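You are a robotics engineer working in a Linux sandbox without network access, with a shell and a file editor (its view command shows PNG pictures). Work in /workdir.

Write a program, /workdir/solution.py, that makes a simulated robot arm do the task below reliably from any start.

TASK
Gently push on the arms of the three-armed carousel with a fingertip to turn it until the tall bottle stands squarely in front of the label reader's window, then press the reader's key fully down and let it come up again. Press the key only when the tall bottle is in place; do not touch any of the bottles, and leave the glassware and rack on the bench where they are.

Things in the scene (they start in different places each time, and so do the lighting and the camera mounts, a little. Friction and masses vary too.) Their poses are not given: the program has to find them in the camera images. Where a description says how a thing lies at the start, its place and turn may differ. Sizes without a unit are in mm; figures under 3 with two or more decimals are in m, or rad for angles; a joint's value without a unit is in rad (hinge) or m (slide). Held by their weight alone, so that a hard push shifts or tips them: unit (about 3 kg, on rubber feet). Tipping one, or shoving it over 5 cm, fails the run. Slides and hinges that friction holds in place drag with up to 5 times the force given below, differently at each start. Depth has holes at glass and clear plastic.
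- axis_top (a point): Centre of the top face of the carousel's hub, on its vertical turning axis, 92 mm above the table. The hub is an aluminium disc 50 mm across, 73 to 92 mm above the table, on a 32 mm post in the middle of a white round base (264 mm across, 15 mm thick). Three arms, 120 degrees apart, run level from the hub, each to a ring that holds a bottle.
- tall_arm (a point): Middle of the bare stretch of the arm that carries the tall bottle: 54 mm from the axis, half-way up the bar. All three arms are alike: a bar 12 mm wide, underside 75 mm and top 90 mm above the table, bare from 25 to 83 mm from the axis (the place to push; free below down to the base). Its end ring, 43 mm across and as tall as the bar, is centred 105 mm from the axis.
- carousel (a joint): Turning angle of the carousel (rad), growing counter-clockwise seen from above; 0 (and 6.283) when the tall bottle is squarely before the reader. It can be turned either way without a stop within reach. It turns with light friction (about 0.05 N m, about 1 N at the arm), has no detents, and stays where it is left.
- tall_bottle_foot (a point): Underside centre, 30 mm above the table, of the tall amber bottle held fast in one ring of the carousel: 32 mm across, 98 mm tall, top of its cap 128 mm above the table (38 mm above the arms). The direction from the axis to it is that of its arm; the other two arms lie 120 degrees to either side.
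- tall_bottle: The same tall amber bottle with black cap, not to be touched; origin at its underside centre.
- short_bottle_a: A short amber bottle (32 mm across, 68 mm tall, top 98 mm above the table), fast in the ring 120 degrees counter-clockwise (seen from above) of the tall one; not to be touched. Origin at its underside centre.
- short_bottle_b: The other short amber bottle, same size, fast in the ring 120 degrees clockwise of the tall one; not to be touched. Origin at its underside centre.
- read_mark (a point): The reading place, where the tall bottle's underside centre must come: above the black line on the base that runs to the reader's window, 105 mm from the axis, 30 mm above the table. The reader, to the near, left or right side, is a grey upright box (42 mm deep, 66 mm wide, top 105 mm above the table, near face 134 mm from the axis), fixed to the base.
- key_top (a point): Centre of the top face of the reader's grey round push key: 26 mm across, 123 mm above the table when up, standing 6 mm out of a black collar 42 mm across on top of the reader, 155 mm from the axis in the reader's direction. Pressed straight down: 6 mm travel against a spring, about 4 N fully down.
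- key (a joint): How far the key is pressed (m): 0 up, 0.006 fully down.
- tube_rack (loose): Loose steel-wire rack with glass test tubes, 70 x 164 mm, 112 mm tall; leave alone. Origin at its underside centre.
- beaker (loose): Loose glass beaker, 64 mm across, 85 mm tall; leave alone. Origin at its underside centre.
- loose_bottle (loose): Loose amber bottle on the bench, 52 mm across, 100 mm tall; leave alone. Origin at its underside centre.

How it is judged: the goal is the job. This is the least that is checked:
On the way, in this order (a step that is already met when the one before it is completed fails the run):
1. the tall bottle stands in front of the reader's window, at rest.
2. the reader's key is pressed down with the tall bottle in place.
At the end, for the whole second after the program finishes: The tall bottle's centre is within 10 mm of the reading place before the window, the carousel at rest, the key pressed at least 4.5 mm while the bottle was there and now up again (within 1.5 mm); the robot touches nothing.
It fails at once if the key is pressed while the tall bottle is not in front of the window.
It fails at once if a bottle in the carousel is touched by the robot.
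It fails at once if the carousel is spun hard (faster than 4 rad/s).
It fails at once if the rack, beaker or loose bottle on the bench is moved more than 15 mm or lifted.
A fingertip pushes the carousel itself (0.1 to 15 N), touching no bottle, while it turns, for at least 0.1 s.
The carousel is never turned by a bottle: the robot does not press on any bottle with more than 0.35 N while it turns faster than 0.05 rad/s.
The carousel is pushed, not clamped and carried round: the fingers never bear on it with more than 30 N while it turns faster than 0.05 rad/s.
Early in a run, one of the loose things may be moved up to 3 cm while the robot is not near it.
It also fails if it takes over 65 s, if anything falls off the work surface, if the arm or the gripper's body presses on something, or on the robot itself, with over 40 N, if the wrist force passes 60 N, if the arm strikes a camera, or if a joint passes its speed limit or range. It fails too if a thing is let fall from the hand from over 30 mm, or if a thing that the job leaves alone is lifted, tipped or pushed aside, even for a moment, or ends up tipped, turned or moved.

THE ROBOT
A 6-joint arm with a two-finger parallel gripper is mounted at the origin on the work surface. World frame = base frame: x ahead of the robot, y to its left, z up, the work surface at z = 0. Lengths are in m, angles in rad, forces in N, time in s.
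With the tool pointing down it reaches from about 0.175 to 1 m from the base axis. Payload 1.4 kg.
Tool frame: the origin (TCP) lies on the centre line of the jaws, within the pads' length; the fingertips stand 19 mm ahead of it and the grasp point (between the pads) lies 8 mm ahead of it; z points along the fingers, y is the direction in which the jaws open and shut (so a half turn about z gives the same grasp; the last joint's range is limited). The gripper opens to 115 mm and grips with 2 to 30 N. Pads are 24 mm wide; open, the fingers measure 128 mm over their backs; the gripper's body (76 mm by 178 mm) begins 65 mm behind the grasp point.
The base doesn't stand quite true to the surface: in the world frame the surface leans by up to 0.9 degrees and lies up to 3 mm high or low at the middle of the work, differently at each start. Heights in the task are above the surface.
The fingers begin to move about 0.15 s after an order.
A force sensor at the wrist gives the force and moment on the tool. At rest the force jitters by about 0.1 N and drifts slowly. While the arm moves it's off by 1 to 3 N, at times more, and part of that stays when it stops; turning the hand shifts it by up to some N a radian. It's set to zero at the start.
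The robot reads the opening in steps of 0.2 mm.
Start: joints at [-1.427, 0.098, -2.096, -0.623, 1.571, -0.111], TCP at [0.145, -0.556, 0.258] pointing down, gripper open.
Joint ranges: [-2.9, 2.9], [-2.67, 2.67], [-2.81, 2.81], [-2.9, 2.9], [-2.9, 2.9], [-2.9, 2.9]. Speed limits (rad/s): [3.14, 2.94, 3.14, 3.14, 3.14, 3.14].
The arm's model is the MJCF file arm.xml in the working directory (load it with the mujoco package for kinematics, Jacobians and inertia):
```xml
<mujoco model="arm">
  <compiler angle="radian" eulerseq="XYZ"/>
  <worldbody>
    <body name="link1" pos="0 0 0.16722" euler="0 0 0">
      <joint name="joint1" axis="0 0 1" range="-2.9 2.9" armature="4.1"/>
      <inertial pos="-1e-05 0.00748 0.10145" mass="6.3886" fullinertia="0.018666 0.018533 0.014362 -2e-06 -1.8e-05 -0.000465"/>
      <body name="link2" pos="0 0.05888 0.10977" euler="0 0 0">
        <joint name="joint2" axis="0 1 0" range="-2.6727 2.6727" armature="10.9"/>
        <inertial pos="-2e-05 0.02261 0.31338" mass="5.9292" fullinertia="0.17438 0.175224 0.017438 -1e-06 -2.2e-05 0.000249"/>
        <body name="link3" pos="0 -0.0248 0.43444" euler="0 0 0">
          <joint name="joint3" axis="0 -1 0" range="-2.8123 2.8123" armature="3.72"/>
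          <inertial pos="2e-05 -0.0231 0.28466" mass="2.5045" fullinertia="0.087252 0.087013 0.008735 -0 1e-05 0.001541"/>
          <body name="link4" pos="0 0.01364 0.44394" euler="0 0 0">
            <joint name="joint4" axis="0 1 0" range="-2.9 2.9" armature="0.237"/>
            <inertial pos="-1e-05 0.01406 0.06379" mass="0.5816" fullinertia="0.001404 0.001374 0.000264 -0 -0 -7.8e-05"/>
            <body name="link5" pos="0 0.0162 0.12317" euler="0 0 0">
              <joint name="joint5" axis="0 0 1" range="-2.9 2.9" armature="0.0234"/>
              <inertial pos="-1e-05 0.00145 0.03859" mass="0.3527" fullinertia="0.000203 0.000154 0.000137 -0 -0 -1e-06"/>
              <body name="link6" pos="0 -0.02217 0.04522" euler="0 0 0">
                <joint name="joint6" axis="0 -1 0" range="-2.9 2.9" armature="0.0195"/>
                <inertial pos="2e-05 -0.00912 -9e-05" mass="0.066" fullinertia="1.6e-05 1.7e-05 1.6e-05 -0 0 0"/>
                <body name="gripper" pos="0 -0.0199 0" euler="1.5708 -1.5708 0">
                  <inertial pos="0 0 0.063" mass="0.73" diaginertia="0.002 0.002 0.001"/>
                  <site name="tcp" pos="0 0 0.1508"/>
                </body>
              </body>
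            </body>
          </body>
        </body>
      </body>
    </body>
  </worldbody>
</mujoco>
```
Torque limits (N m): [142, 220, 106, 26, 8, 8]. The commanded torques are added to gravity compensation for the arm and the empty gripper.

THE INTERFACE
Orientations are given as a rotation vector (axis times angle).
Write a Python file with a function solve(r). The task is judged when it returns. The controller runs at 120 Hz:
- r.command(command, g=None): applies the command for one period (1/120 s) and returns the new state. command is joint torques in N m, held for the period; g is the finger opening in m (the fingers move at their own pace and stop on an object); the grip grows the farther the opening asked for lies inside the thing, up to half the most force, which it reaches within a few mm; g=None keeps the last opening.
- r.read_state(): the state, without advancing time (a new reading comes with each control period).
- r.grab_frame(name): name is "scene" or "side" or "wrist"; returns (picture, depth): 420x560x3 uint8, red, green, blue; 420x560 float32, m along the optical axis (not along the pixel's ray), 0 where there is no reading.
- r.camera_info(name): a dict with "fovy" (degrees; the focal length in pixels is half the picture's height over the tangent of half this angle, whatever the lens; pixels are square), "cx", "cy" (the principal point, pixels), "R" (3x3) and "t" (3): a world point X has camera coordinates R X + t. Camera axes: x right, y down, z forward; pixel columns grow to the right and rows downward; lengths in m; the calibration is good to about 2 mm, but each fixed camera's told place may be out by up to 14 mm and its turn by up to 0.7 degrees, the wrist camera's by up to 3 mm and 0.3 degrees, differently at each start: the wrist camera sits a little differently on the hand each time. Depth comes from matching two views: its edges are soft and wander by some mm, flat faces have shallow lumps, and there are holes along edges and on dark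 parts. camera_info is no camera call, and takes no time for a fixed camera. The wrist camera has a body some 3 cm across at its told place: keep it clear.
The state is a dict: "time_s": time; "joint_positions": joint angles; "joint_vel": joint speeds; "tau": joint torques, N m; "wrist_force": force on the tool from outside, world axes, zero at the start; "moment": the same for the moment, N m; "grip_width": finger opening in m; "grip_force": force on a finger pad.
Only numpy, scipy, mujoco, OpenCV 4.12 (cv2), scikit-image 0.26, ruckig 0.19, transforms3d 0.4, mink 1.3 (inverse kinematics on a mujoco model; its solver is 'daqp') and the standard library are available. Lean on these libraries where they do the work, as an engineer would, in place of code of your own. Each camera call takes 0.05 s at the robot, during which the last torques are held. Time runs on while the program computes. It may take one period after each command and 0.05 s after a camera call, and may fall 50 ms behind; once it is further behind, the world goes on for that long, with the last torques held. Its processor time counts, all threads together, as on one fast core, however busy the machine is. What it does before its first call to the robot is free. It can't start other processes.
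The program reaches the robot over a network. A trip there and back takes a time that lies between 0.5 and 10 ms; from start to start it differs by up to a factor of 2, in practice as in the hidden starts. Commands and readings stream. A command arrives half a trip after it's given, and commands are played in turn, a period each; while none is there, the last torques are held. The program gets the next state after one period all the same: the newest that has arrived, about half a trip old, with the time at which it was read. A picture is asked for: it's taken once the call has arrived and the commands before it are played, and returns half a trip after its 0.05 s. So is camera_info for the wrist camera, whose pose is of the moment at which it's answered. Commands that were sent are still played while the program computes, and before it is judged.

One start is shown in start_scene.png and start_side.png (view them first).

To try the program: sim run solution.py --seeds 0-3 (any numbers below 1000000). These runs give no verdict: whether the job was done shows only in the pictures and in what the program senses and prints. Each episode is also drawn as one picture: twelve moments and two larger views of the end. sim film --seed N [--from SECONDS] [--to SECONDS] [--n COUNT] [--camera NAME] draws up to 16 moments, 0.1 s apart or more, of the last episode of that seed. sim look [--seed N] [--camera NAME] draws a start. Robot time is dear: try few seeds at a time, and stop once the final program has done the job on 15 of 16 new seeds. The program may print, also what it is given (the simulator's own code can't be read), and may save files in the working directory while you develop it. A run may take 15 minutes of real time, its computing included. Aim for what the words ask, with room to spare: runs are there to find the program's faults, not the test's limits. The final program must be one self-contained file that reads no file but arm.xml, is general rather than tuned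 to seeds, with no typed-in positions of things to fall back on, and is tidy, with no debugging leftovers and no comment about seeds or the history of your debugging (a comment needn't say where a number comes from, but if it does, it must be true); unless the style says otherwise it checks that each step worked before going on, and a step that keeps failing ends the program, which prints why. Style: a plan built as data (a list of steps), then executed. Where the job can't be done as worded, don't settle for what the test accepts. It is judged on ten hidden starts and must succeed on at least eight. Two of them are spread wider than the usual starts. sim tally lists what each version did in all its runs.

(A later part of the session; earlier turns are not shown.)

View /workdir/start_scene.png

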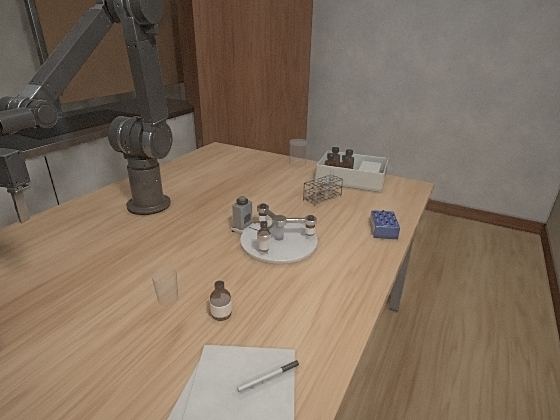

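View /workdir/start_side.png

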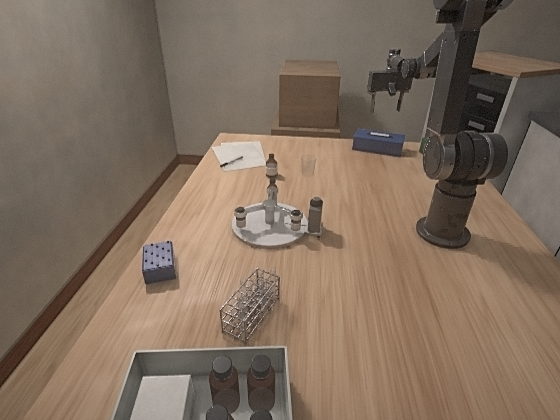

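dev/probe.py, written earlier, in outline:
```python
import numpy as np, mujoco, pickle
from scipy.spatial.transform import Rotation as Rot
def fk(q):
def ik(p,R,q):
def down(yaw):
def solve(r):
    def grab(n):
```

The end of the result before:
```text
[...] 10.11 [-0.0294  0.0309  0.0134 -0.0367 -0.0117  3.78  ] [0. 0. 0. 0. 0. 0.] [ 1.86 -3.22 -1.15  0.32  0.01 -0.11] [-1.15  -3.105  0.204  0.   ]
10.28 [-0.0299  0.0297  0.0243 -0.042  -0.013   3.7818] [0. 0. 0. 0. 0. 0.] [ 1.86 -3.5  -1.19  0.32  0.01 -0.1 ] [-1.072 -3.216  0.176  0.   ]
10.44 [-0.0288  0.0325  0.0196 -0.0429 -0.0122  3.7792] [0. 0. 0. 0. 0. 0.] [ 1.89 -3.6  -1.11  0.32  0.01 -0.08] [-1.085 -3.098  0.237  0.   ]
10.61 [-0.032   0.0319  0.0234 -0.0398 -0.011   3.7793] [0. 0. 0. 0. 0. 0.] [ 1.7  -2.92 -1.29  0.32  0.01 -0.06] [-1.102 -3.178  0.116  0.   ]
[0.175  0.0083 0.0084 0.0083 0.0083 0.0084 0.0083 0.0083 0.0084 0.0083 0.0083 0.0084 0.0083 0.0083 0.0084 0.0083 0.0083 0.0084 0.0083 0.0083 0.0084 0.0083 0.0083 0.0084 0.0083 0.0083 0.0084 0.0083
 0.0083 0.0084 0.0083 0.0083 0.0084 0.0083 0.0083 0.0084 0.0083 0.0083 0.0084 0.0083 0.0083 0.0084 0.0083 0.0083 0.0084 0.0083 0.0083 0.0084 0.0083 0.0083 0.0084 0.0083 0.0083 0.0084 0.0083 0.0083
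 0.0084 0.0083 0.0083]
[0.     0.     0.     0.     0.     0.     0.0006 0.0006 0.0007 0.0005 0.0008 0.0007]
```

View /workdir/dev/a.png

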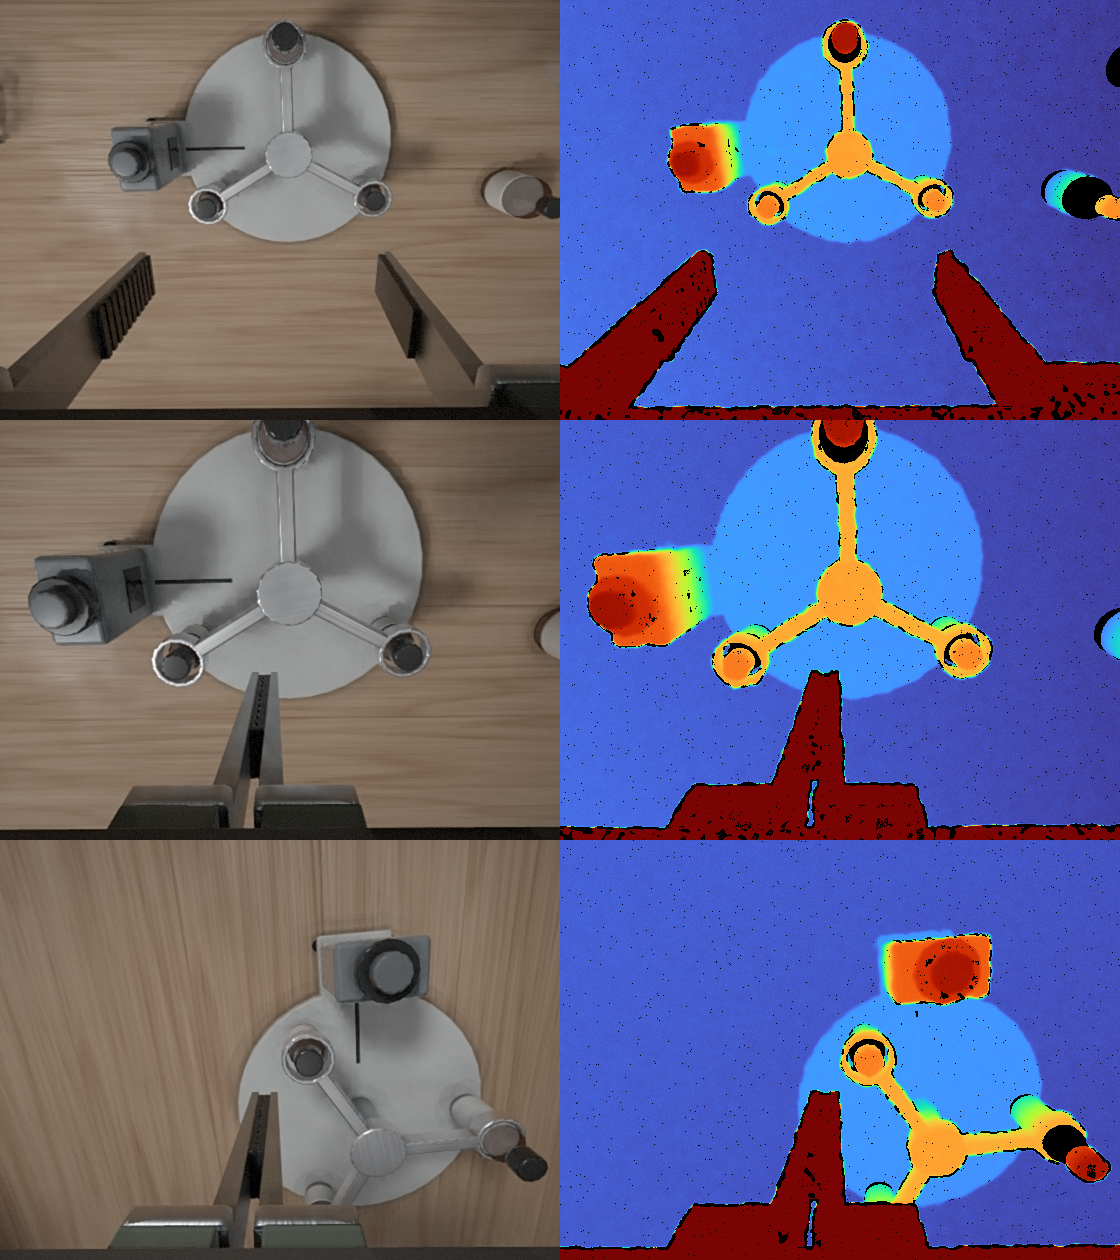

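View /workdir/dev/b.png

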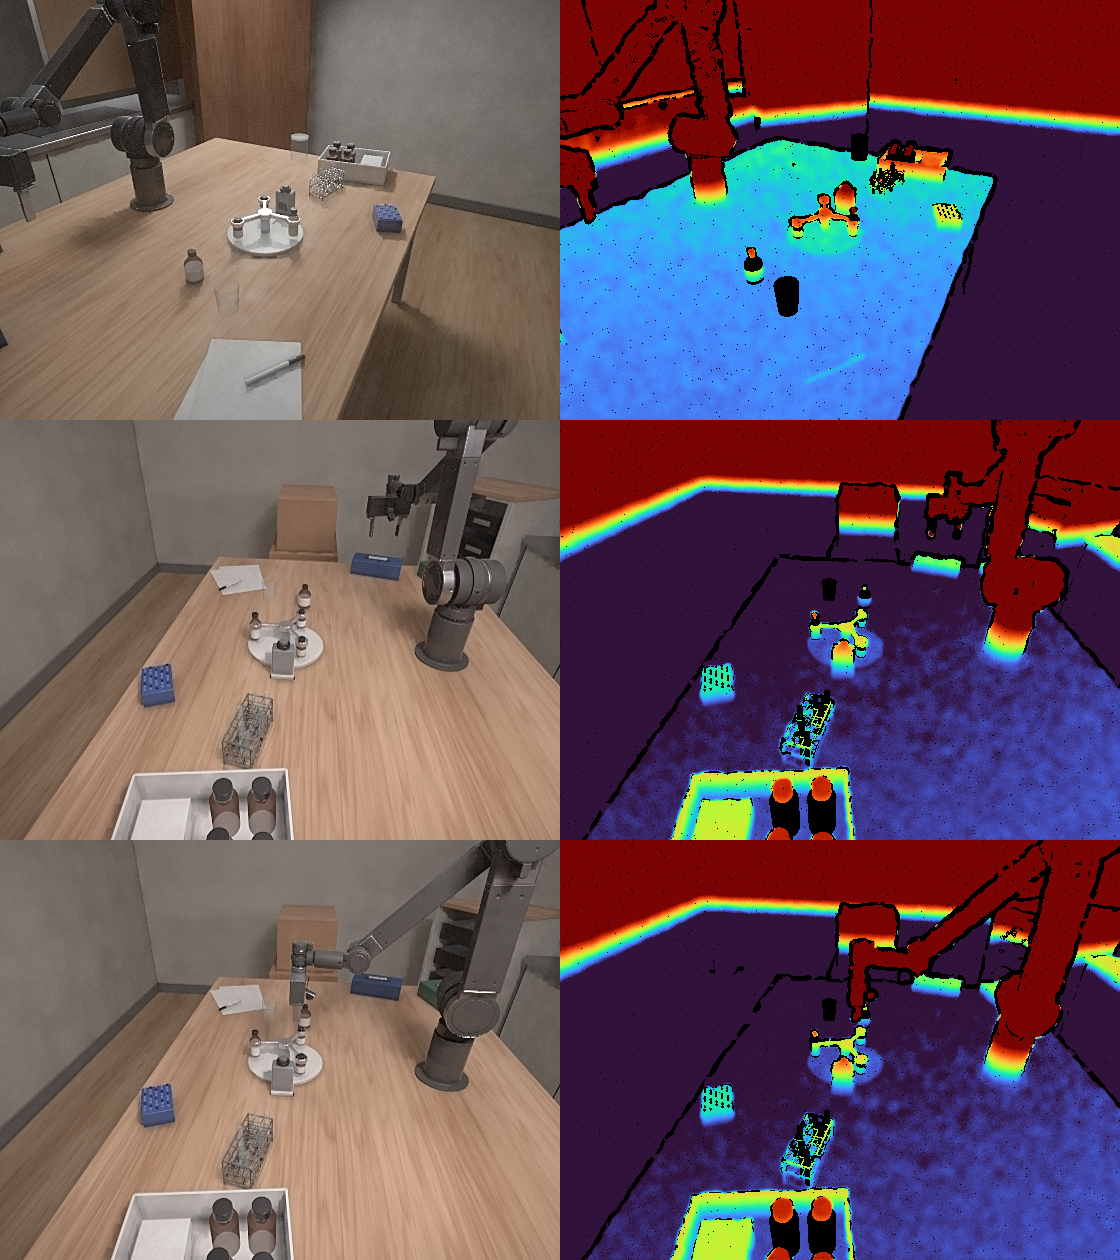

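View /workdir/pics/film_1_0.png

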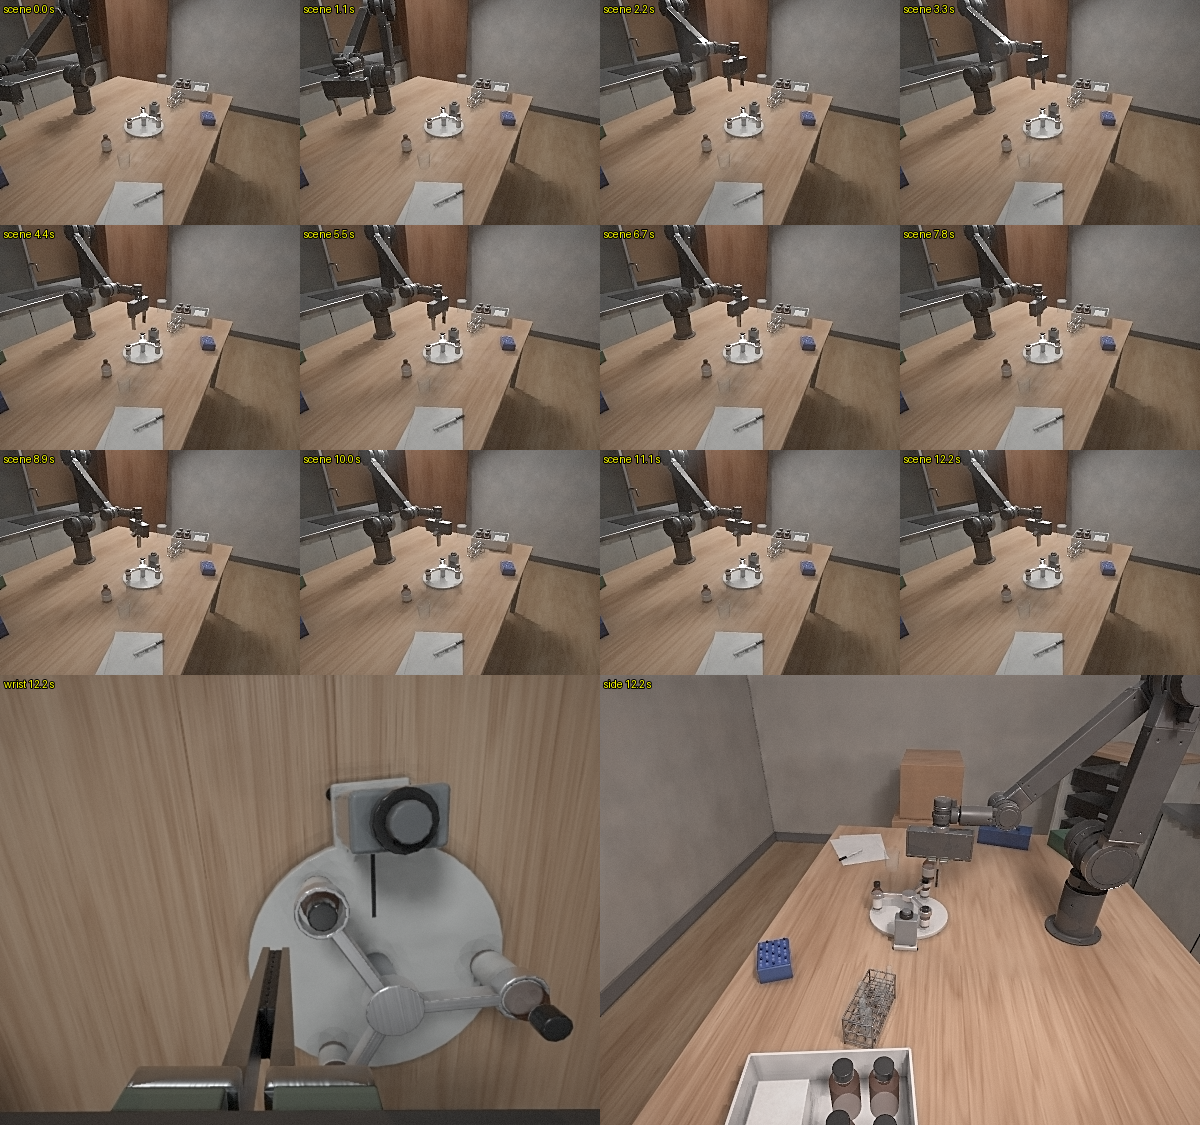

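```bash
cd /workdir; cat > dev/v2.py <<'E'
import pickle,numpy as np,cv2,sys
sys.path.insert(0,'dev'); from probe import fk
np.set_printoptions(precision=1,suppress=True,linewidth=200)
F=pickle.load(open('dev/probe.pkl','rb'))['frames']
def cloud(f):
    n,im,de,ci,s=f; fo=210/np.tan(np.radians(ci['fovy'])/2)
    v,u=np.mgrid[:420,:560]; P=np.stack([(u-ci['cx'])/fo*de,(v-ci['cy'])/fo*de,de],-1); return ((P-ci['t'])@ci['R'])[de>0]
for i in (5,4):
  W=cloud(F[i]); p,R,_=fk(F[i][4]['joint_positions']); T=(W-p)@R*1000
  for z in range(24,-75,-6):
    k=T[(abs(T[:,2]-z)<3)&(abs(T[:,0])<60)]
    if len(k)>5: print(z,len(k),np.percentile(k[:,0],[2,50,98]),np.percentile(k[:,1],[1,99]))
for i in (3,4,5,8):
    W=cloud(F[i]); k=abs(W[:,2])<.02
    for t in (.01,.005,.003,.003):
        A=np.c_[W[:,:2]-[.53,0],np.ones(len(W))]; c=np.linalg.lstsq(A[k],W[k,2],rcond=None)[0]; h=W[:,2]-A@c; k=abs(h)<t
    print(i,c*1000,h[k].std()*1000)
    H,e=np.histogram(h*1000,np.arange(5.5,140)); print([(int(e[j]+.5),int(H[j])) for j in range(1,len(H)-1) if H[j]>max(H[j-1],H[j+1],80)])
    k=(h>.1205)&(h<.127)&(W[:,1]>.1)&(W[:,1]<.22); print('key',W[k].mean(0)*1000,k.sum())
E
python dev/v2.py
```

```text
24 16 [-33.4   1.6   6.2] [-23.2   4.9]
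18 37 [-17.1   6.7   8.8] [-15.7   6.6]
12 113 [-20.5   9.1  10. ] [-11.9   7. ]
6 162 [-13.4   9.3  10.4] [-15.7   7.2]
0 207 [-6.3  9.6 10.8] [-12.6   7.5]
-6 237 [-19.2   9.7  10.6] [-18.4   7.7]
-12 304 [-55.5   9.7  10.7] [-13.3  85.6]
-18 326 [-23.6   9.5  10.4] [-16.6   8.1]
-24 385 [-32.8   9.4  10.6] [-15.3  17.8]
-30 861 [-29.4   7.   10.4] [-20.3  48. ]
-36 555 [-19.6   9.5  10.8] [-20.3  20. ]
-42 638 [-22.5   9.5  10.8] [-52.5  34.7]
-48 770 [-17.6   9.6  10.9] [-56.5  50.3]
-54 845 [-10.3   9.7  10.9] [-55.5  63.7]
-60 461 [-4.5 10.1 14.5] [-50.7  71.1]
-66 2298 [ 4.  17.  18.1] [-32.   49.6]
-72 4776 [11.1 17.1 18.3] [-29.9  39.9]
24 55 [-39.7  -5.1   5.7] [-99.4  76.5]
18 101 [-39.1   1.1   8.9] [-93.4  69.6]
12 373 [-27.3   3.4  10. ] [-73.8  74.1]
6 582 [-26.4   2.9  10. ] [-88.7  68.7]
0 630 [-20.3   2.1  10.2] [-81.6  71.6]
-6 731 [-17.2   3.3  10.4] [-88.8  69.9]
-12 848 [-17.9   3.7  10.6] [-75.1  68.4]
-18 934 [-18.5   4.1  10.4] [-84.5  68.6]
-24 1115 [-17.9   4.4  10.6] [-73.   68.7]
-30 1840 [-13.7   2.   10.6] [-71.3  66.4]
-36 1388 [-16.1   2.4  10.5] [-70.4  69. ]
-42 1774 [-14.8   2.3  10.5] [-68.6  69.2]
-48 1985 [-13.5   3.1  10.8] [-67.3  67.8]
-54 2272 [-10.5   4.5  10.8] [-67.1  75. ]
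-60 1943 [-4.8  6.5 12.3] [-66.3  76.7]
-66 2274 [ 1.9 12.8 18.1] [-62.1  79.2]
-72 2033 [ 8.5 16.7 18.2] [-60.   76.3]
3 [-4.1 13.6  3.7] 0.8790358184941702
[(8, 195), (15, 10091), (21, 139), (23, 119), (27, 103), (29, 91), (32, 90), (77, 81), (90, 855), (92, 863), (99, 302), (106, 317), (117, 243), (128, 393)]
key [528.2 140.8 130.3] 324
4 [-4.1 13.6  3.8] 0.767047079394117
[(15, 19107), (23, 150), (27, 137), (32, 118), (35, 86), (38, 84), (40, 101), (43, 105), (45, 89), (48, 92), (51, 84), (55, 84), (57, 86), (59, 81), (66, 109), (68, 98), (71, 105), (73, 97), (80, 190), (90, 2150), (98, 574), (105, 770), (117, 564), (123, 84), (128, 627)]
key [529.6 138.4 130.8] 733
5 [-4.1 13.5  3.8] 0.7630078291156103
[(8, 225), (15, 18860), (20, 213), (24, 146), (26, 151), (28, 140), (30, 125), (34, 115), (38, 86), (41, 96), (45, 92), (47, 94), (49, 87), (51, 85), (55, 97), (58, 86), (61, 98), (63, 81), (66, 97), (70, 112), (73, 99), (75, 129), (78, 153), (90, 2198), (98, 547), (105, 753), (109, 82), (117, 558), (124, 99), (128, 670)]
key [529.5 138.3 130.6] 688
8 [-6.   5.1  3.7] 0.7713038464981994
[(8, 201), (11, 183), (15, 11357), (21, 144), (38, 89), (41, 85), (44, 94), (47, 89), (52, 87), (79, 121), (82, 190), (90, 1457), (92, 1164), (98, 274), (105, 796), (117, 655), (127, 641)]
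key [528.6 139.9 129.7] 717
```

```bash
cd /workdir; cat > solution.py <<'E'
"""Turn the carousel until the tall bottle faces the label reader, then press the reader's key.

The fixed cameras find the unit roughly and the wrist camera measures it from above. The shut
fingers push an arm round, working in the gap between the two short bottles, and the result is
measured again after every push. The job is the list PLAN at the end of this file.
"""
from dataclasses import dataclass, field
from typing import Callable

import cv2
import mink
import mujoco
import numpy as np
import ruckig
from scipy.interpolate import CubicSpline
from scipy.optimize import least_squares

# The unit (m; heights are above the table).
BASE_RADIUS, BASE_TOP = 0.132, 0.015
HUB_RADIUS = 0.025
ARM_TOP, ARM_HALF_WIDTH, ARM_PITCH = 0.090, 0.006, 2 * np.pi / 3
BOTTLE_ORBIT, TALL_TOP = 0.105, 0.128
KEY_ORBIT, KEY_TOP, KEY_TRAVEL = 0.155, 0.123, 0.006

# The robot.
PERIOD = 1 / 120
LATENCY = 0.015                             # s from a reading to the effect of its command
TIP_AHEAD = 0.019                           # fingertips ahead of the TCP
TIP_HALF_SIZE = np.array([0.011, 0.0075])   # shut fingertips along tool x and y
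KP = np.array([2200, 4500, 1900, 170, 14, 9])
KD = np.array([170, 370, 140, 10.5, 0.85, 0.55])
KI = 5 * KP
JOINT_FRICTION = np.array([1.4, 2.7, 0.9, 0.25, 0.09, 0.09])

# The job.
VIEW_HEIGHT = 0.31          # fingertips above the table while the wrist camera looks
VIEW_SHIFT = 0.035          # the camera leans back, so it looks from this far beyond the axis
CLEAR_HEIGHT = 0.160        # fingertips above everything on the unit
PUSH_HEIGHT, PUSH_ORBIT = 0.075, 0.056
ENTRY_GAP = 0.45            # rad short of the arm at which the fingers go down and come up
FIRST_ALLOWANCE = 0.005     # a push stops this short until the real contact has been measured
ALIGNED = 0.03              # rad, about 3 mm at the bottle
BUMP_FORCE, PUSH_FORCE, KEY_FORCE = 9.0, 13.0, 8.0


class StepFailed(Exception):
    """A step did not do what it was meant to; the message says why."""


def require(condition, reason):
    if not condition:
        raise StepFailed(reason)


def wrap(angle, span=2 * np.pi):
    return (angle + span / 2) % span - span / 2


def heading(angle):
    return np.array([np.cos(angle), np.sin(angle)])


def polar(xy):
    return np.hypot(xy[..., 0], xy[..., 1]), np.arctan2(xy[..., 1], xy[..., 0])


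# ---------------------------------------------------------------- motion

class Arm:
    """Torque control along paths of the fingertips, with the hand shut and pointing down."""

    def __init__(self, robot):
        self.robot = robot
        self.model = mujoco.MjModel.from_xml_path("arm.xml")
        self.model.opt.gravity[:] = 0       # the robot compensates gravity itself
        self.data = mujoco.MjData(self.model)
        self.kinematics = mink.Configuration(self.model)
        self.goal = mink.FrameTask("tcp", "site", position_cost=1.0, orientation_cost=0.3)
        self.limits = [mink.ConfigurationLimit(self.model)]
        self.state = robot.read_state()
        self.target = np.array(self.state["joint_positions"])
        self.integral = np.zeros(6)
        self.force = np.zeros(3)            # wrist force, smoothed
        self.yaw = 0.0                      # direction of the tool's x axis

    def tool_pose(self, joints=None):
        self.kinematics.update(self.state["joint_positions"] if joints is None else joints)
        return self.kinematics.get_transform_frame_to_world("tcp", "site")

    def tip(self, joints=None):
        return self.tool_pose(joints).apply(np.array([0, 0, TIP_AHEAD]))

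    def orientation(self):
        return mink.SO3.from_rpy_radians(np.pi, 0, self.yaw)

    def joints_for(self, tip, guess):
        self.goal.set_target(mink.SE3.from_rotation_and_translation(
            self.orientation(), tip + [0, 0, TIP_AHEAD]))
        self.kinematics.update(guess)
        for _ in range(60):
            if np.abs(self.goal.compute_error(self.kinematics)).max() < 1e-6:
                return self.kinematics.q
            step = mink.solve_ik(self.kinematics, [self.goal], 1.0, "daqp", 1e-8,
                                 limits=self.limits)
            self.kinematics.integrate_inplace(step, 0.3 / max(0.3, np.abs(step).max()))
        raise StepFailed(f"cannot reach {np.round(tip, 3)}")

    def servo(self, joints, speed, acceleration):
        """Track the given joint motion for one period."""
        self.target = joints
        self.data.qpos, self.data.qvel, self.data.qacc = joints, speed, acceleration
        mujoco.mj_inverse(self.model, self.data)
        error = joints - LATENCY * speed - self.state["joint_positions"]
        speed_error = speed - LATENCY * acceleration - self.state["joint_vel"]
        self.integral += KI * error * PERIOD
        torque = (self.data.qfrc_inverse + JOINT_FRICTION * np.tanh(speed / 0.005)
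                  + KP * error + KD * speed_error + self.integral)
        self.state = self.robot.command(torque, 0.0)
        self.force += 0.25 * (self.state["wrist_force"] - self.force)

    def hold(self, seconds):
        for _ in range(round(seconds / PERIOD)):
            self.servo(self.target, np.zeros(6), np.zeros(6))

    def rest(self):
        """Leave the arm to gravity compensation and friction, for pauses in the commands."""
        self.integral[:] = 0
        self.state = self.robot.command(np.zeros(6))

    def follow(self, knots, length, speed, acceleration, max_force=np.inf):
        """Move through evenly spaced joint knots; False if the wrist force cut the move short."""
        path = CubicSpline(np.linspace(0, length, len(knots)), knots)
        request, timing = ruckig.InputParameter(1), ruckig.Trajectory(1)
        request.target_position = [length]
        request.max_velocity = [speed]
        request.max_acceleration = [acceleration]
        request.max_jerk = [8 * acceleration]
        ruckig.Ruckig(1).calculate(request, timing)
        tare = self.force.copy()
        for time in np.arange(PERIOD, timing.duration + PERIOD, PERIOD):
            (s,), (ds,), (dds,) = timing.at_time(min(time, timing.duration))
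            self.servo(path(s), path(s, 1) * ds, path(s, 1) * dds + path(s, 2) * ds ** 2)
            if np.linalg.norm(self.force - tare) > max_force:
                return False
        return True

    def trace(self, tips, speed, acceleration, max_force):
        knots = [self.target]
        for tip in tips[1:]:
            knots.append(self.joints_for(tip, knots[-1]))
        length = np.linalg.norm(np.diff(tips, axis=0), axis=1).sum()
        return length < 1e-4 or self.follow(knots, length, speed, acceleration, max_force)

    def swing(self, tip, yaw):
        """Joint-space move, for the free space above the bench."""
        self.yaw = yaw
        guess = self.target.copy()
        guess[0] = polar(tip)[1]
        joints = self.joints_for(tip, guess)
        self.follow([self.target, joints], max(np.abs(joints - self.target).max(), 0.01), 1.1, 1.8)

    def line(self, tip, speed=0.3, max_force=np.inf):
        return self.trace(np.linspace(self.tip(self.target), tip, 8), speed, 0.9, max_force)

    def arc(self, centre, turn, rate, max_force=np.inf):
        """Circle a vertical axis by `turn` rad at up to `rate` rad/s."""
        start = self.tip(self.target)
        radius, angle = polar(start[:2] - centre)
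        angles = angle + np.linspace(0, turn, 5 + int(abs(turn) / 0.2))
        tips = np.array([[*(centre + radius * heading(a)), start[2]] for a in angles])
        return self.trace(tips, rate * radius, 2 * rate * radius, max_force)


# ---------------------------------------------------------------- perception

@dataclass
class Cloud:
    xy: np.ndarray          # world positions of the points
    height: np.ndarray      # their heights above the table
    table: np.ndarray       # the table's plane: z = table @ (x, y, 1)


@dataclass
class Unit:
    """The carousel and its reader as measured by the wrist camera."""
    axis: np.ndarray
    tall_angle: float
    key: np.ndarray
    key_rise: float         # how far the key stands out of its collar
    table: np.ndarray

    @property
    def turn_left(self):
        """The shortest turn that brings the tall bottle before the reader."""
        return wrap(polar(self.key - self.axis)[1] - self.tall_angle)

    def point(self, xy, height):
        return np.array([*xy, self.table @ [*xy, 1] + height])


BENCH_LOW, BENCH_HIGH, CELL = np.array([0.12, -0.6]), np.array([1.0, 0.6]), 0.008


def scan(robot, camera):
    """Take a depth picture and express it as heights over the table's fitted plane."""
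    _, depth = robot.grab_frame(camera)
    info = robot.camera_info(camera)
    focal = depth.shape[0] / 2 / np.tan(np.radians(info["fovy"]) / 2)
    rows, columns = np.nonzero(depth)
    rays = np.c_[(columns - info["cx"]) / focal, (rows - info["cy"]) / focal, np.ones(len(rows))]
    points = (rays * depth[rows, columns, None] - info["t"]) @ info["R"]
    points = points[np.all((points > [*BENCH_LOW, -0.07]) & (points < [*BENCH_HIGH, 0.19]), 1)]
    require(len(points) > 5000, f"the {camera} camera does not see the bench")

    sample = points[::15]
    design, z = np.c_[sample[:, :2], np.ones(len(sample))], sample[:, 2]
    table = np.array([0, 0, np.median(z)])
    for band in (0.025, 0.012, 0.008, 0.005, 0.004, 0.003):
        on_table = np.abs(z - design @ table) < band
        table = np.linalg.lstsq(design[on_table], z[on_table], rcond=None)[0]
    return Cloud(points[:, :2], points[:, 2] - points[:, :2] @ table[:2] - table[2], table)


def occupancy(cloud, low, high):
    """Top-down map of the cells that hold points between two heights."""
    grid = np.zeros(((BENCH_HIGH - BENCH_LOW) / CELL).astype(int) + 1, np.float32)
    xy = cloud.xy[(cloud.height > low) & (cloud.height < high)]
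    grid[tuple(((xy - BENCH_LOW) / CELL).astype(int).T)] = 1
    return grid


def disc_mean(grid, radius):
    size = 2 * round(radius / CELL) + 1
    disc = cv2.getStructuringElement(cv2.MORPH_ELLIPSE, (size, size)).astype(np.float32)
    return cv2.filter2D(grid, -1, disc / disc.sum(), borderType=cv2.BORDER_CONSTANT)


def rough_axis(clouds):
    """The place that looks most like the round base with the hub above its middle."""
    base = sum(occupancy(c, BASE_TOP - 0.007, BASE_TOP + 0.007) - occupancy(c, -0.005, 0.005)
               for c in clouds) / len(clouds)
    hub = np.max([occupancy(c, 0.07, 0.10) for c in clouds], axis=0)
    score = disc_mean(base, BASE_RADIUS) * np.minimum(2 * disc_mean(hub, HUB_RADIUS), 1)
    require(score.max() > 0.2, "no carousel in sight")
    return BENCH_LOW + CELL * (np.array(np.unravel_index(score.argmax(), score.shape)) + 0.5)


def rough_reader_angle(clouds, axis):
    """The direction in which the most stands at the reader's height and distance."""
    tops = disc_mean(sum(occupancy(c, 0.095, 0.13) for c in clouds), 0.024)
    angles = np.radians(np.arange(-180, 180, 2))
    cells = ((axis + KEY_ORBIT * heading(angles).T - BENCH_LOW) / CELL).astype(int)
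    score = tops[tuple(np.clip(cells, 0, np.array(tops.shape) - 1).T)]
    require(score.max() > 0.2, "no reader beside the carousel")
    return angles[score.argmax()]


def blob_centre(xy, guess, radius, name):
    """Centre of the cluster of points nearest to the guess, by mean shift."""
    for _ in range(8):
        near = xy[polar(xy - guess)[0] < radius]
        require(len(near) > 30, f"cannot see the {name}")
        guess = near.mean(axis=0)
    return guess


def fit_arms(cloud, guess):
    """The axis and the direction of one arm, from the top faces of the hub and the bars."""
    tops = cloud.xy[np.abs(cloud.height - ARM_TOP) < 0.006]
    hub = blob_centre(tops, guess, HUB_RADIUS + 0.008, "hub")
    radius, angle = polar(tops - hub)
    on_bar = (radius > 0.035) & (radius < 0.078)
    require(on_bar.sum() > 200, "cannot see the carousel's arms")

    def off_centre_line(pose):
        r, a = polar(tops[on_bar] - pose[:2])
        return r * np.sin(wrap(a - pose[2], ARM_PITCH))

    fit = least_squares(off_centre_line, [*hub, np.angle(np.exp(3j * angle[on_bar]).sum()) / 3],
                        loss="huber", f_scale=ARM_HALF_WIDTH)
    require(fit.fun.std() < ARM_HALF_WIDTH and polar(fit.x[:2] - hub)[0] < 0.004,
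            "what is in sight does not fit a three-armed carousel")
    return fit.x[:2], fit.x[2]


def find_tall_arm(cloud, axis, arm_angle):
    """The direction of the one arm that has a cap at the tall bottle's height."""
    high = cloud.xy[np.abs(cloud.height - TALL_TOP) < 0.015]
    angles = arm_angle + ARM_PITCH * np.arange(3)
    votes = [np.sum(polar(high - axis - BOTTLE_ORBIT * heading(a))[0] < 0.016) for a in angles]
    require(max(votes) > 10 + 4 * np.median(votes), "cannot tell which bottle is the tall one")
    return angles[np.argmax(votes)]


def find_key(cloud, axis):
    """The centre of the key, and how far it stands above the height of its collar."""
    collar_top = KEY_TOP - KEY_TRAVEL
    high = cloud.height > collar_top - 0.004
    xy, height = cloud.xy[high], cloud.height[high]
    outside = polar(xy - axis)[0] > BOTTLE_ORBIT + 0.023
    guess = axis + KEY_ORBIT * heading(rough_reader_angle([cloud], axis))
    key = blob_centre(xy[outside], guess, 0.028, "key's collar")
    key = blob_centre(xy[height > collar_top + KEY_TRAVEL / 2], key, 0.018, "key standing up")
    require(abs(polar(key - axis)[0] - KEY_ORBIT) < 0.006, "the key is not where it belongs")
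    return key, np.median(height[polar(xy - key)[0] < 0.010]) - collar_top


def measure_unit(cloud):
    axis, arm_angle = fit_arms(cloud, rough_axis([cloud]))
    return Unit(axis, find_tall_arm(cloud, axis, arm_angle), *find_key(cloud, axis), cloud.table)


# ---------------------------------------------------------------- steps

@dataclass
class Job:
    """What the steps share."""
    arm: Arm
    view: np.ndarray = None     # where the fingertips are while the wrist camera looks
    unit: Unit = None
    # Per turning direction: the real distance between fingers and arm at contact less the modelled.
    allowance: dict = field(default_factory=lambda: {1: FIRST_ALLOWANCE, -1: FIRST_ALLOWANCE})


def look(job):
    """Go to the viewpoint and measure the unit anew."""
    job.arm.line(job.view)
    job.arm.hold(0.3)
    job.arm.rest()
    job.unit = measure_unit(scan(job.arm.robot, "wrist"))


def rise(job):
    job.arm.line(job.unit.point(job.arm.tip(job.arm.target)[:2], CLEAR_HEIGHT), 0.2)


def contact_distance(arm_angle, yaw):
    """Modelled distance from the fingers' centre to the centre line of an arm they touch."""
    return ARM_HALF_WIDTH + TIP_HALF_SIZE @ np.abs(heading(arm_angle + np.pi / 2 - yaw))


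def require_aligned(job, tolerance=ALIGNED):
    miss = abs(job.unit.turn_left)
    require(miss < tolerance, f"the tall bottle is {np.degrees(miss):.1f} degrees off the reader")


def go_over_unit(job):
    """Find the unit with the fixed cameras and bring the wrist camera over it."""
    arm = job.arm
    clouds = [scan(arm.robot, camera) for camera in ("scene", "side")]
    axis = rough_axis(clouds)
    outward = polar(axis)[1]
    # The reader is put to one side of the wrist picture, where the fingers cannot hide it.
    arm.yaw = outward + wrap(rough_reader_angle(clouds, axis) + np.pi / 2 - outward, np.pi)
    info = arm.robot.camera_info("wrist")
    camera_on_tool = arm.tool_pose().inverse().apply(-info["t"] @ info["R"])
    xy = axis + VIEW_SHIFT * heading(arm.yaw) - arm.orientation().apply(camera_on_tool)[:2]
    job.view = np.array([*xy, VIEW_HEIGHT])
    arm.swing(job.view, arm.yaw)
    arm.hold(0.2)
    require(np.linalg.norm(arm.tip() - job.view) < 0.01, "the hand did not reach the viewpoint")
    require(arm.state["grip_width"] < 0.002, "the fingers did not shut")


def push_carousel(job):
    """Push once, the short way round, on the arm ahead of the gap between the short bottles."""
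    arm, unit = job.arm, job.unit
    way = 1 if unit.turn_left > 0 else -1
    start = unit.tall_angle - way * ARM_PITCH

    def finger_angle(arm_angle):
        distance = contact_distance(arm_angle, arm.yaw) + job.allowance[way]
        return arm_angle - way * np.arcsin(distance / PUSH_ORBIT)

    entry = finger_angle(start) - way * ENTRY_GAP
    near = finger_angle(start) - way * 0.06
    end = finger_angle(start + unit.turn_left)
    entry_xy = unit.axis + PUSH_ORBIT * heading(entry)
    arm.line(unit.point(entry_xy, CLEAR_HEIGHT))
    try:
        require(arm.line(unit.point(entry_xy, PUSH_HEIGHT), 0.12, BUMP_FORCE),
                "the fingers met something on the way down")
        free = (arm.arc(unit.axis, near - entry, 0.8, PUSH_FORCE) and
                arm.arc(unit.axis, end - near, np.clip(abs(unit.turn_left), 0.15, 0.5), PUSH_FORCE))
        if free:
            arm.hold(0.3)
        reached = arm.tip()[:2]
        arm.arc(unit.axis, -way * ENTRY_GAP / 2, 0.6)
        require(free, "the carousel resists too much")
    finally:
        rise(job)

    look(job)
    now = job.unit.tall_angle - way * ARM_PITCH
    gap = way * (job.unit.axis - reached) @ heading(now + np.pi / 2)
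    allowance = gap - contact_distance(now, arm.yaw)
    if abs(wrap(now - start)) < 0.01:       # the arm was not reached: go farther next time
        allowance -= 0.0015
    job.allowance[way] = np.clip(allowance, -0.01, 0.01)


def turn_carousel(job, tolerance):
    if abs(job.unit.turn_left) >= tolerance:
        push_carousel(job)
    require_aligned(job, tolerance)


def press_key(job):
    """Press the key until it bears on its stop, and let it come up."""
    arm, unit = job.arm, job.unit
    require_aligned(job)
    above = unit.point(unit.key, KEY_TOP + 0.009)
    bottom = unit.point(unit.key, KEY_TOP - KEY_TRAVEL)
    arm.line(unit.point(unit.key, CLEAR_HEIGHT))
    try:
        require(arm.line(above, 0.06, BUMP_FORCE), "the fingers met something above the key")
        arm.hold(0.3)
        stopped = not arm.line(bottom - [0, 0, 0.009], 0.007, KEY_FORCE)
        arm.hold(0.3)
        short = arm.tip()[2] - bottom[2]
        arm.line(above, 0.03)
    finally:
        rise(job)
    require(stopped, "the key's stop was not felt")
    require(short < 0.0045, f"the key stopped {1000 * short:.1f} mm short")


def confirm(job):
    look(job)
    require_aligned(job, 2 * ALIGNED)
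    require(job.unit.key_rise > KEY_TRAVEL / 2, "the key has not come up again")


# ---------------------------------------------------------------- plan

@dataclass(frozen=True)
class Step:
    name: str
    action: Callable        # action(job, *arguments) raises StepFailed unless it worked
    tries: int
    arguments: tuple = ()


PLAN = [
    Step("go over the unit", go_over_unit, 3),
    Step("measure the unit", look, 3),
    Step("turn the tall bottle near the reader", turn_carousel, 3, (0.3,)),
    Step("nudge the tall bottle into place", turn_carousel, 4, (ALIGNED,)),
    Step("press the key", press_key, 2),
    Step("withdraw and confirm", confirm, 2),
]


def execute(step, job):
    for attempt in range(1, step.tries + 1):
        try:
            step.action(job, *step.arguments)
            return True
        except StepFailed as failure:
            print(f"{step.name}, try {attempt} of {step.tries}: {failure}")
    return False


def solve(r):
    job = Job(Arm(r))
    for step in PLAN:
        if not execute(step, job):
            print(f"Stopped: could not {step.name}.")
            break
    else:
        miss = 1000 * BOTTLE_ORBIT * abs(job.unit.turn_left)
        print(f"Done: tall bottle {miss:.1f} mm from the reading place, key pressed and up again.")
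    job.arm.hold(0.2)
    job.arm.rest()
E
cat > dev/cap.py <<'E'
import pickle,time
def solve(r):
    F={n:(r.grab_frame(n),r.camera_info(n)) for n in ('scene','side')}
    k='%08d'%int(abs(F['scene'][1]['t'][0])*1e8); print(k)
    pickle.dump(F,open(f'dev/cap_{k}.pkl','wb'))
E
sim run dev/cap.py --seeds 0-15 | grep -v -e peaks -e printed -e drawn | paste - -
cat > dev/t1.py <<'E'
import sys,glob,pickle,time; sys.path.insert(0,'.')
from solution import *
class R:
    def __init__(s,F): s.F=F
    def grab_frame(s,n): return s.F[n][0]
    def camera_info(s,n): return s.F[n][1]
T=[]
for f in sorted(glob.glob('dev/cap_*.pkl')):
    F=pickle.load(open(f,'rb')); t=time.time()
    C=[scan(R(F),n) for n in F]; a=rough_axis(C); an=rough_reader_angle(C,a); t=time.time()-t
    base = sum(occupancy(c, BASE_TOP - 0.007, BASE_TOP + 0.007) - occupancy(c, -0.005, 0.005) for c in C)/2
    hub = np.max([occupancy(c, 0.07, 0.10) for c in C], axis=0)
    sc = disc_mean(base, BASE_RADIUS) * np.minimum(2 * disc_mean(hub, HUB_RADIUS), 1)
    i,j=np.unravel_index(sc.argmax(),sc.shape); m=sc.max(); sc[i-7:i+8,j-7:j+8]=0
    tops = disc_mean(sum(occupancy(c, 0.095, 0.13) for c in C), 0.024)
    angles = np.radians(np.arange(-180, 180, 2)); s=tops[tuple((((a + KEY_ORBIT * heading(angles).T - BENCH_LOW) / CELL).astype(int)).T)]
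    print(f,a,round(np.degrees(an)),'%.2f %.2f | %.2f %.2f | %.2fs'%(m,sc.max(),s.max(),s[abs(wrap(angles-an))>.5].max(),t))
    im=F['side'][0][0][...,::-1].copy(); ci=F['side'][1]; fo=210/np.tan(np.radians(ci['fovy'])/2)
    for p in ([*(a+.155*heading(an)),.123],[*a,.092]):
        p=np.array(p); p[2]+=C[1].table@[p[0],p[1],1]
        c=ci['R']@p+ci['t']; u,v=int(c[0]/c[2]*fo+ci['cx']),int(c[1]/c[2]*fo+ci['cy']); cv2.circle(im,(u,v),2,(0,0,255),-1)
    T.append(cv2.resize(im[v-60:v+90,u-90:u+90],None,fx=1.7,fy=1.7))
cv2.imwrite('dev/a.png',np.vstack([np.hstack(T[i:i+4]) for i in range(0,16,4)]))
E
python dev/t1.py
```

View /workdir/dev/a.png

```text
seed 0: ran (1.41 s)	    50941876
seed 1: ran (1.41 s)	    51394627
seed 2: ran (1.41 s)	    50991146
seed 3: ran (1.41 s)	    50576880
seed 4: ran (1.41 s)	    49276968
seed 5: ran (1.41 s)	    51804403
seed 6: ran (1.41 s)	    50908188
seed 7: ran (1.41 s)	    51494824
seed 8: ran (1.41 s)	    49896325
seed 9: ran (1.41 s)	    52694544
seed 10: ran (1.41 s)	    54714831
seed 11: ran (1.41 s)	    47981253
seed 12: ran (1.41 s)	    51427864
seed 13: ran (1.41 s)	    49611454
seed 14: ran (1.41 s)	    52530960
seed 15: ran (1.41 s)	    53006487
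16 run	
dev/cap_47981253.pkl [ 0.588 -0.012] 72 0.49 0.23 | 1.45 0.09 | 0.04s
dev/cap_49276968.pkl [ 0.596 -0.068] 86 0.57 0.30 | 1.55 0.03 | 0.03s
dev/cap_49611454.pkl [0.564 0.068] 140 0.64 0.29 | 1.52 0.06 | 0.03s
dev/cap_49896325.pkl [0.572 0.092] -122 0.59 0.30 | 1.12 0.03 | 0.03s
dev/cap_50576880.pkl [ 0.548 -0.132] -162 0.55 0.29 | 1.39 0.06 | 0.03s
dev/cap_50908188.pkl [ 0.58 -0.06] 168 0.55 0.31 | 1.06 0.12 | 0.03s
dev/cap_50941876.pkl [0.524 0.004] 86 0.51 0.21 | 1.58 0.06 | 0.03s
dev/cap_50991146.pkl [0.612 0.076] 122 0.54 0.23 | 1.39 0.15 | 0.03s
dev/cap_51394627.pkl [0.596 0.18 ] -56 0.55 0.27 | 1.76 0.06 | 0.03s
dev/cap_51427864.pkl [0.5   0.172] 132 0.56 0.28 | 1.64 0.09 | 0.03s
dev/cap_51494824.pkl [0.54  0.092] 104 0.58 0.32 | 1.64 0.00 | 0.03s
dev/cap_51804403.pkl [0.572 0.14 ] 124 0.58 0.23 | 1.70 0.00 | 0.03s
dev/cap_52530960.pkl [ 0.548 -0.084] -118 0.59 0.29 | 1.70 0.27 | 0.03s
dev/cap_52694544.pkl [ 0.604 -0.004] -122 0.55 0.29 | 1.33 0.09 | 0.03s
dev/cap_53006487.pkl [ 0.644 -0.004] 92 0.57 0.21 | 1.42 0.03 | 0.03s
dev/cap_54714831.pkl [ 0.564 -0.1  ] 118 0.56 0.24 | 1.52 0.03 | 0.03s
```

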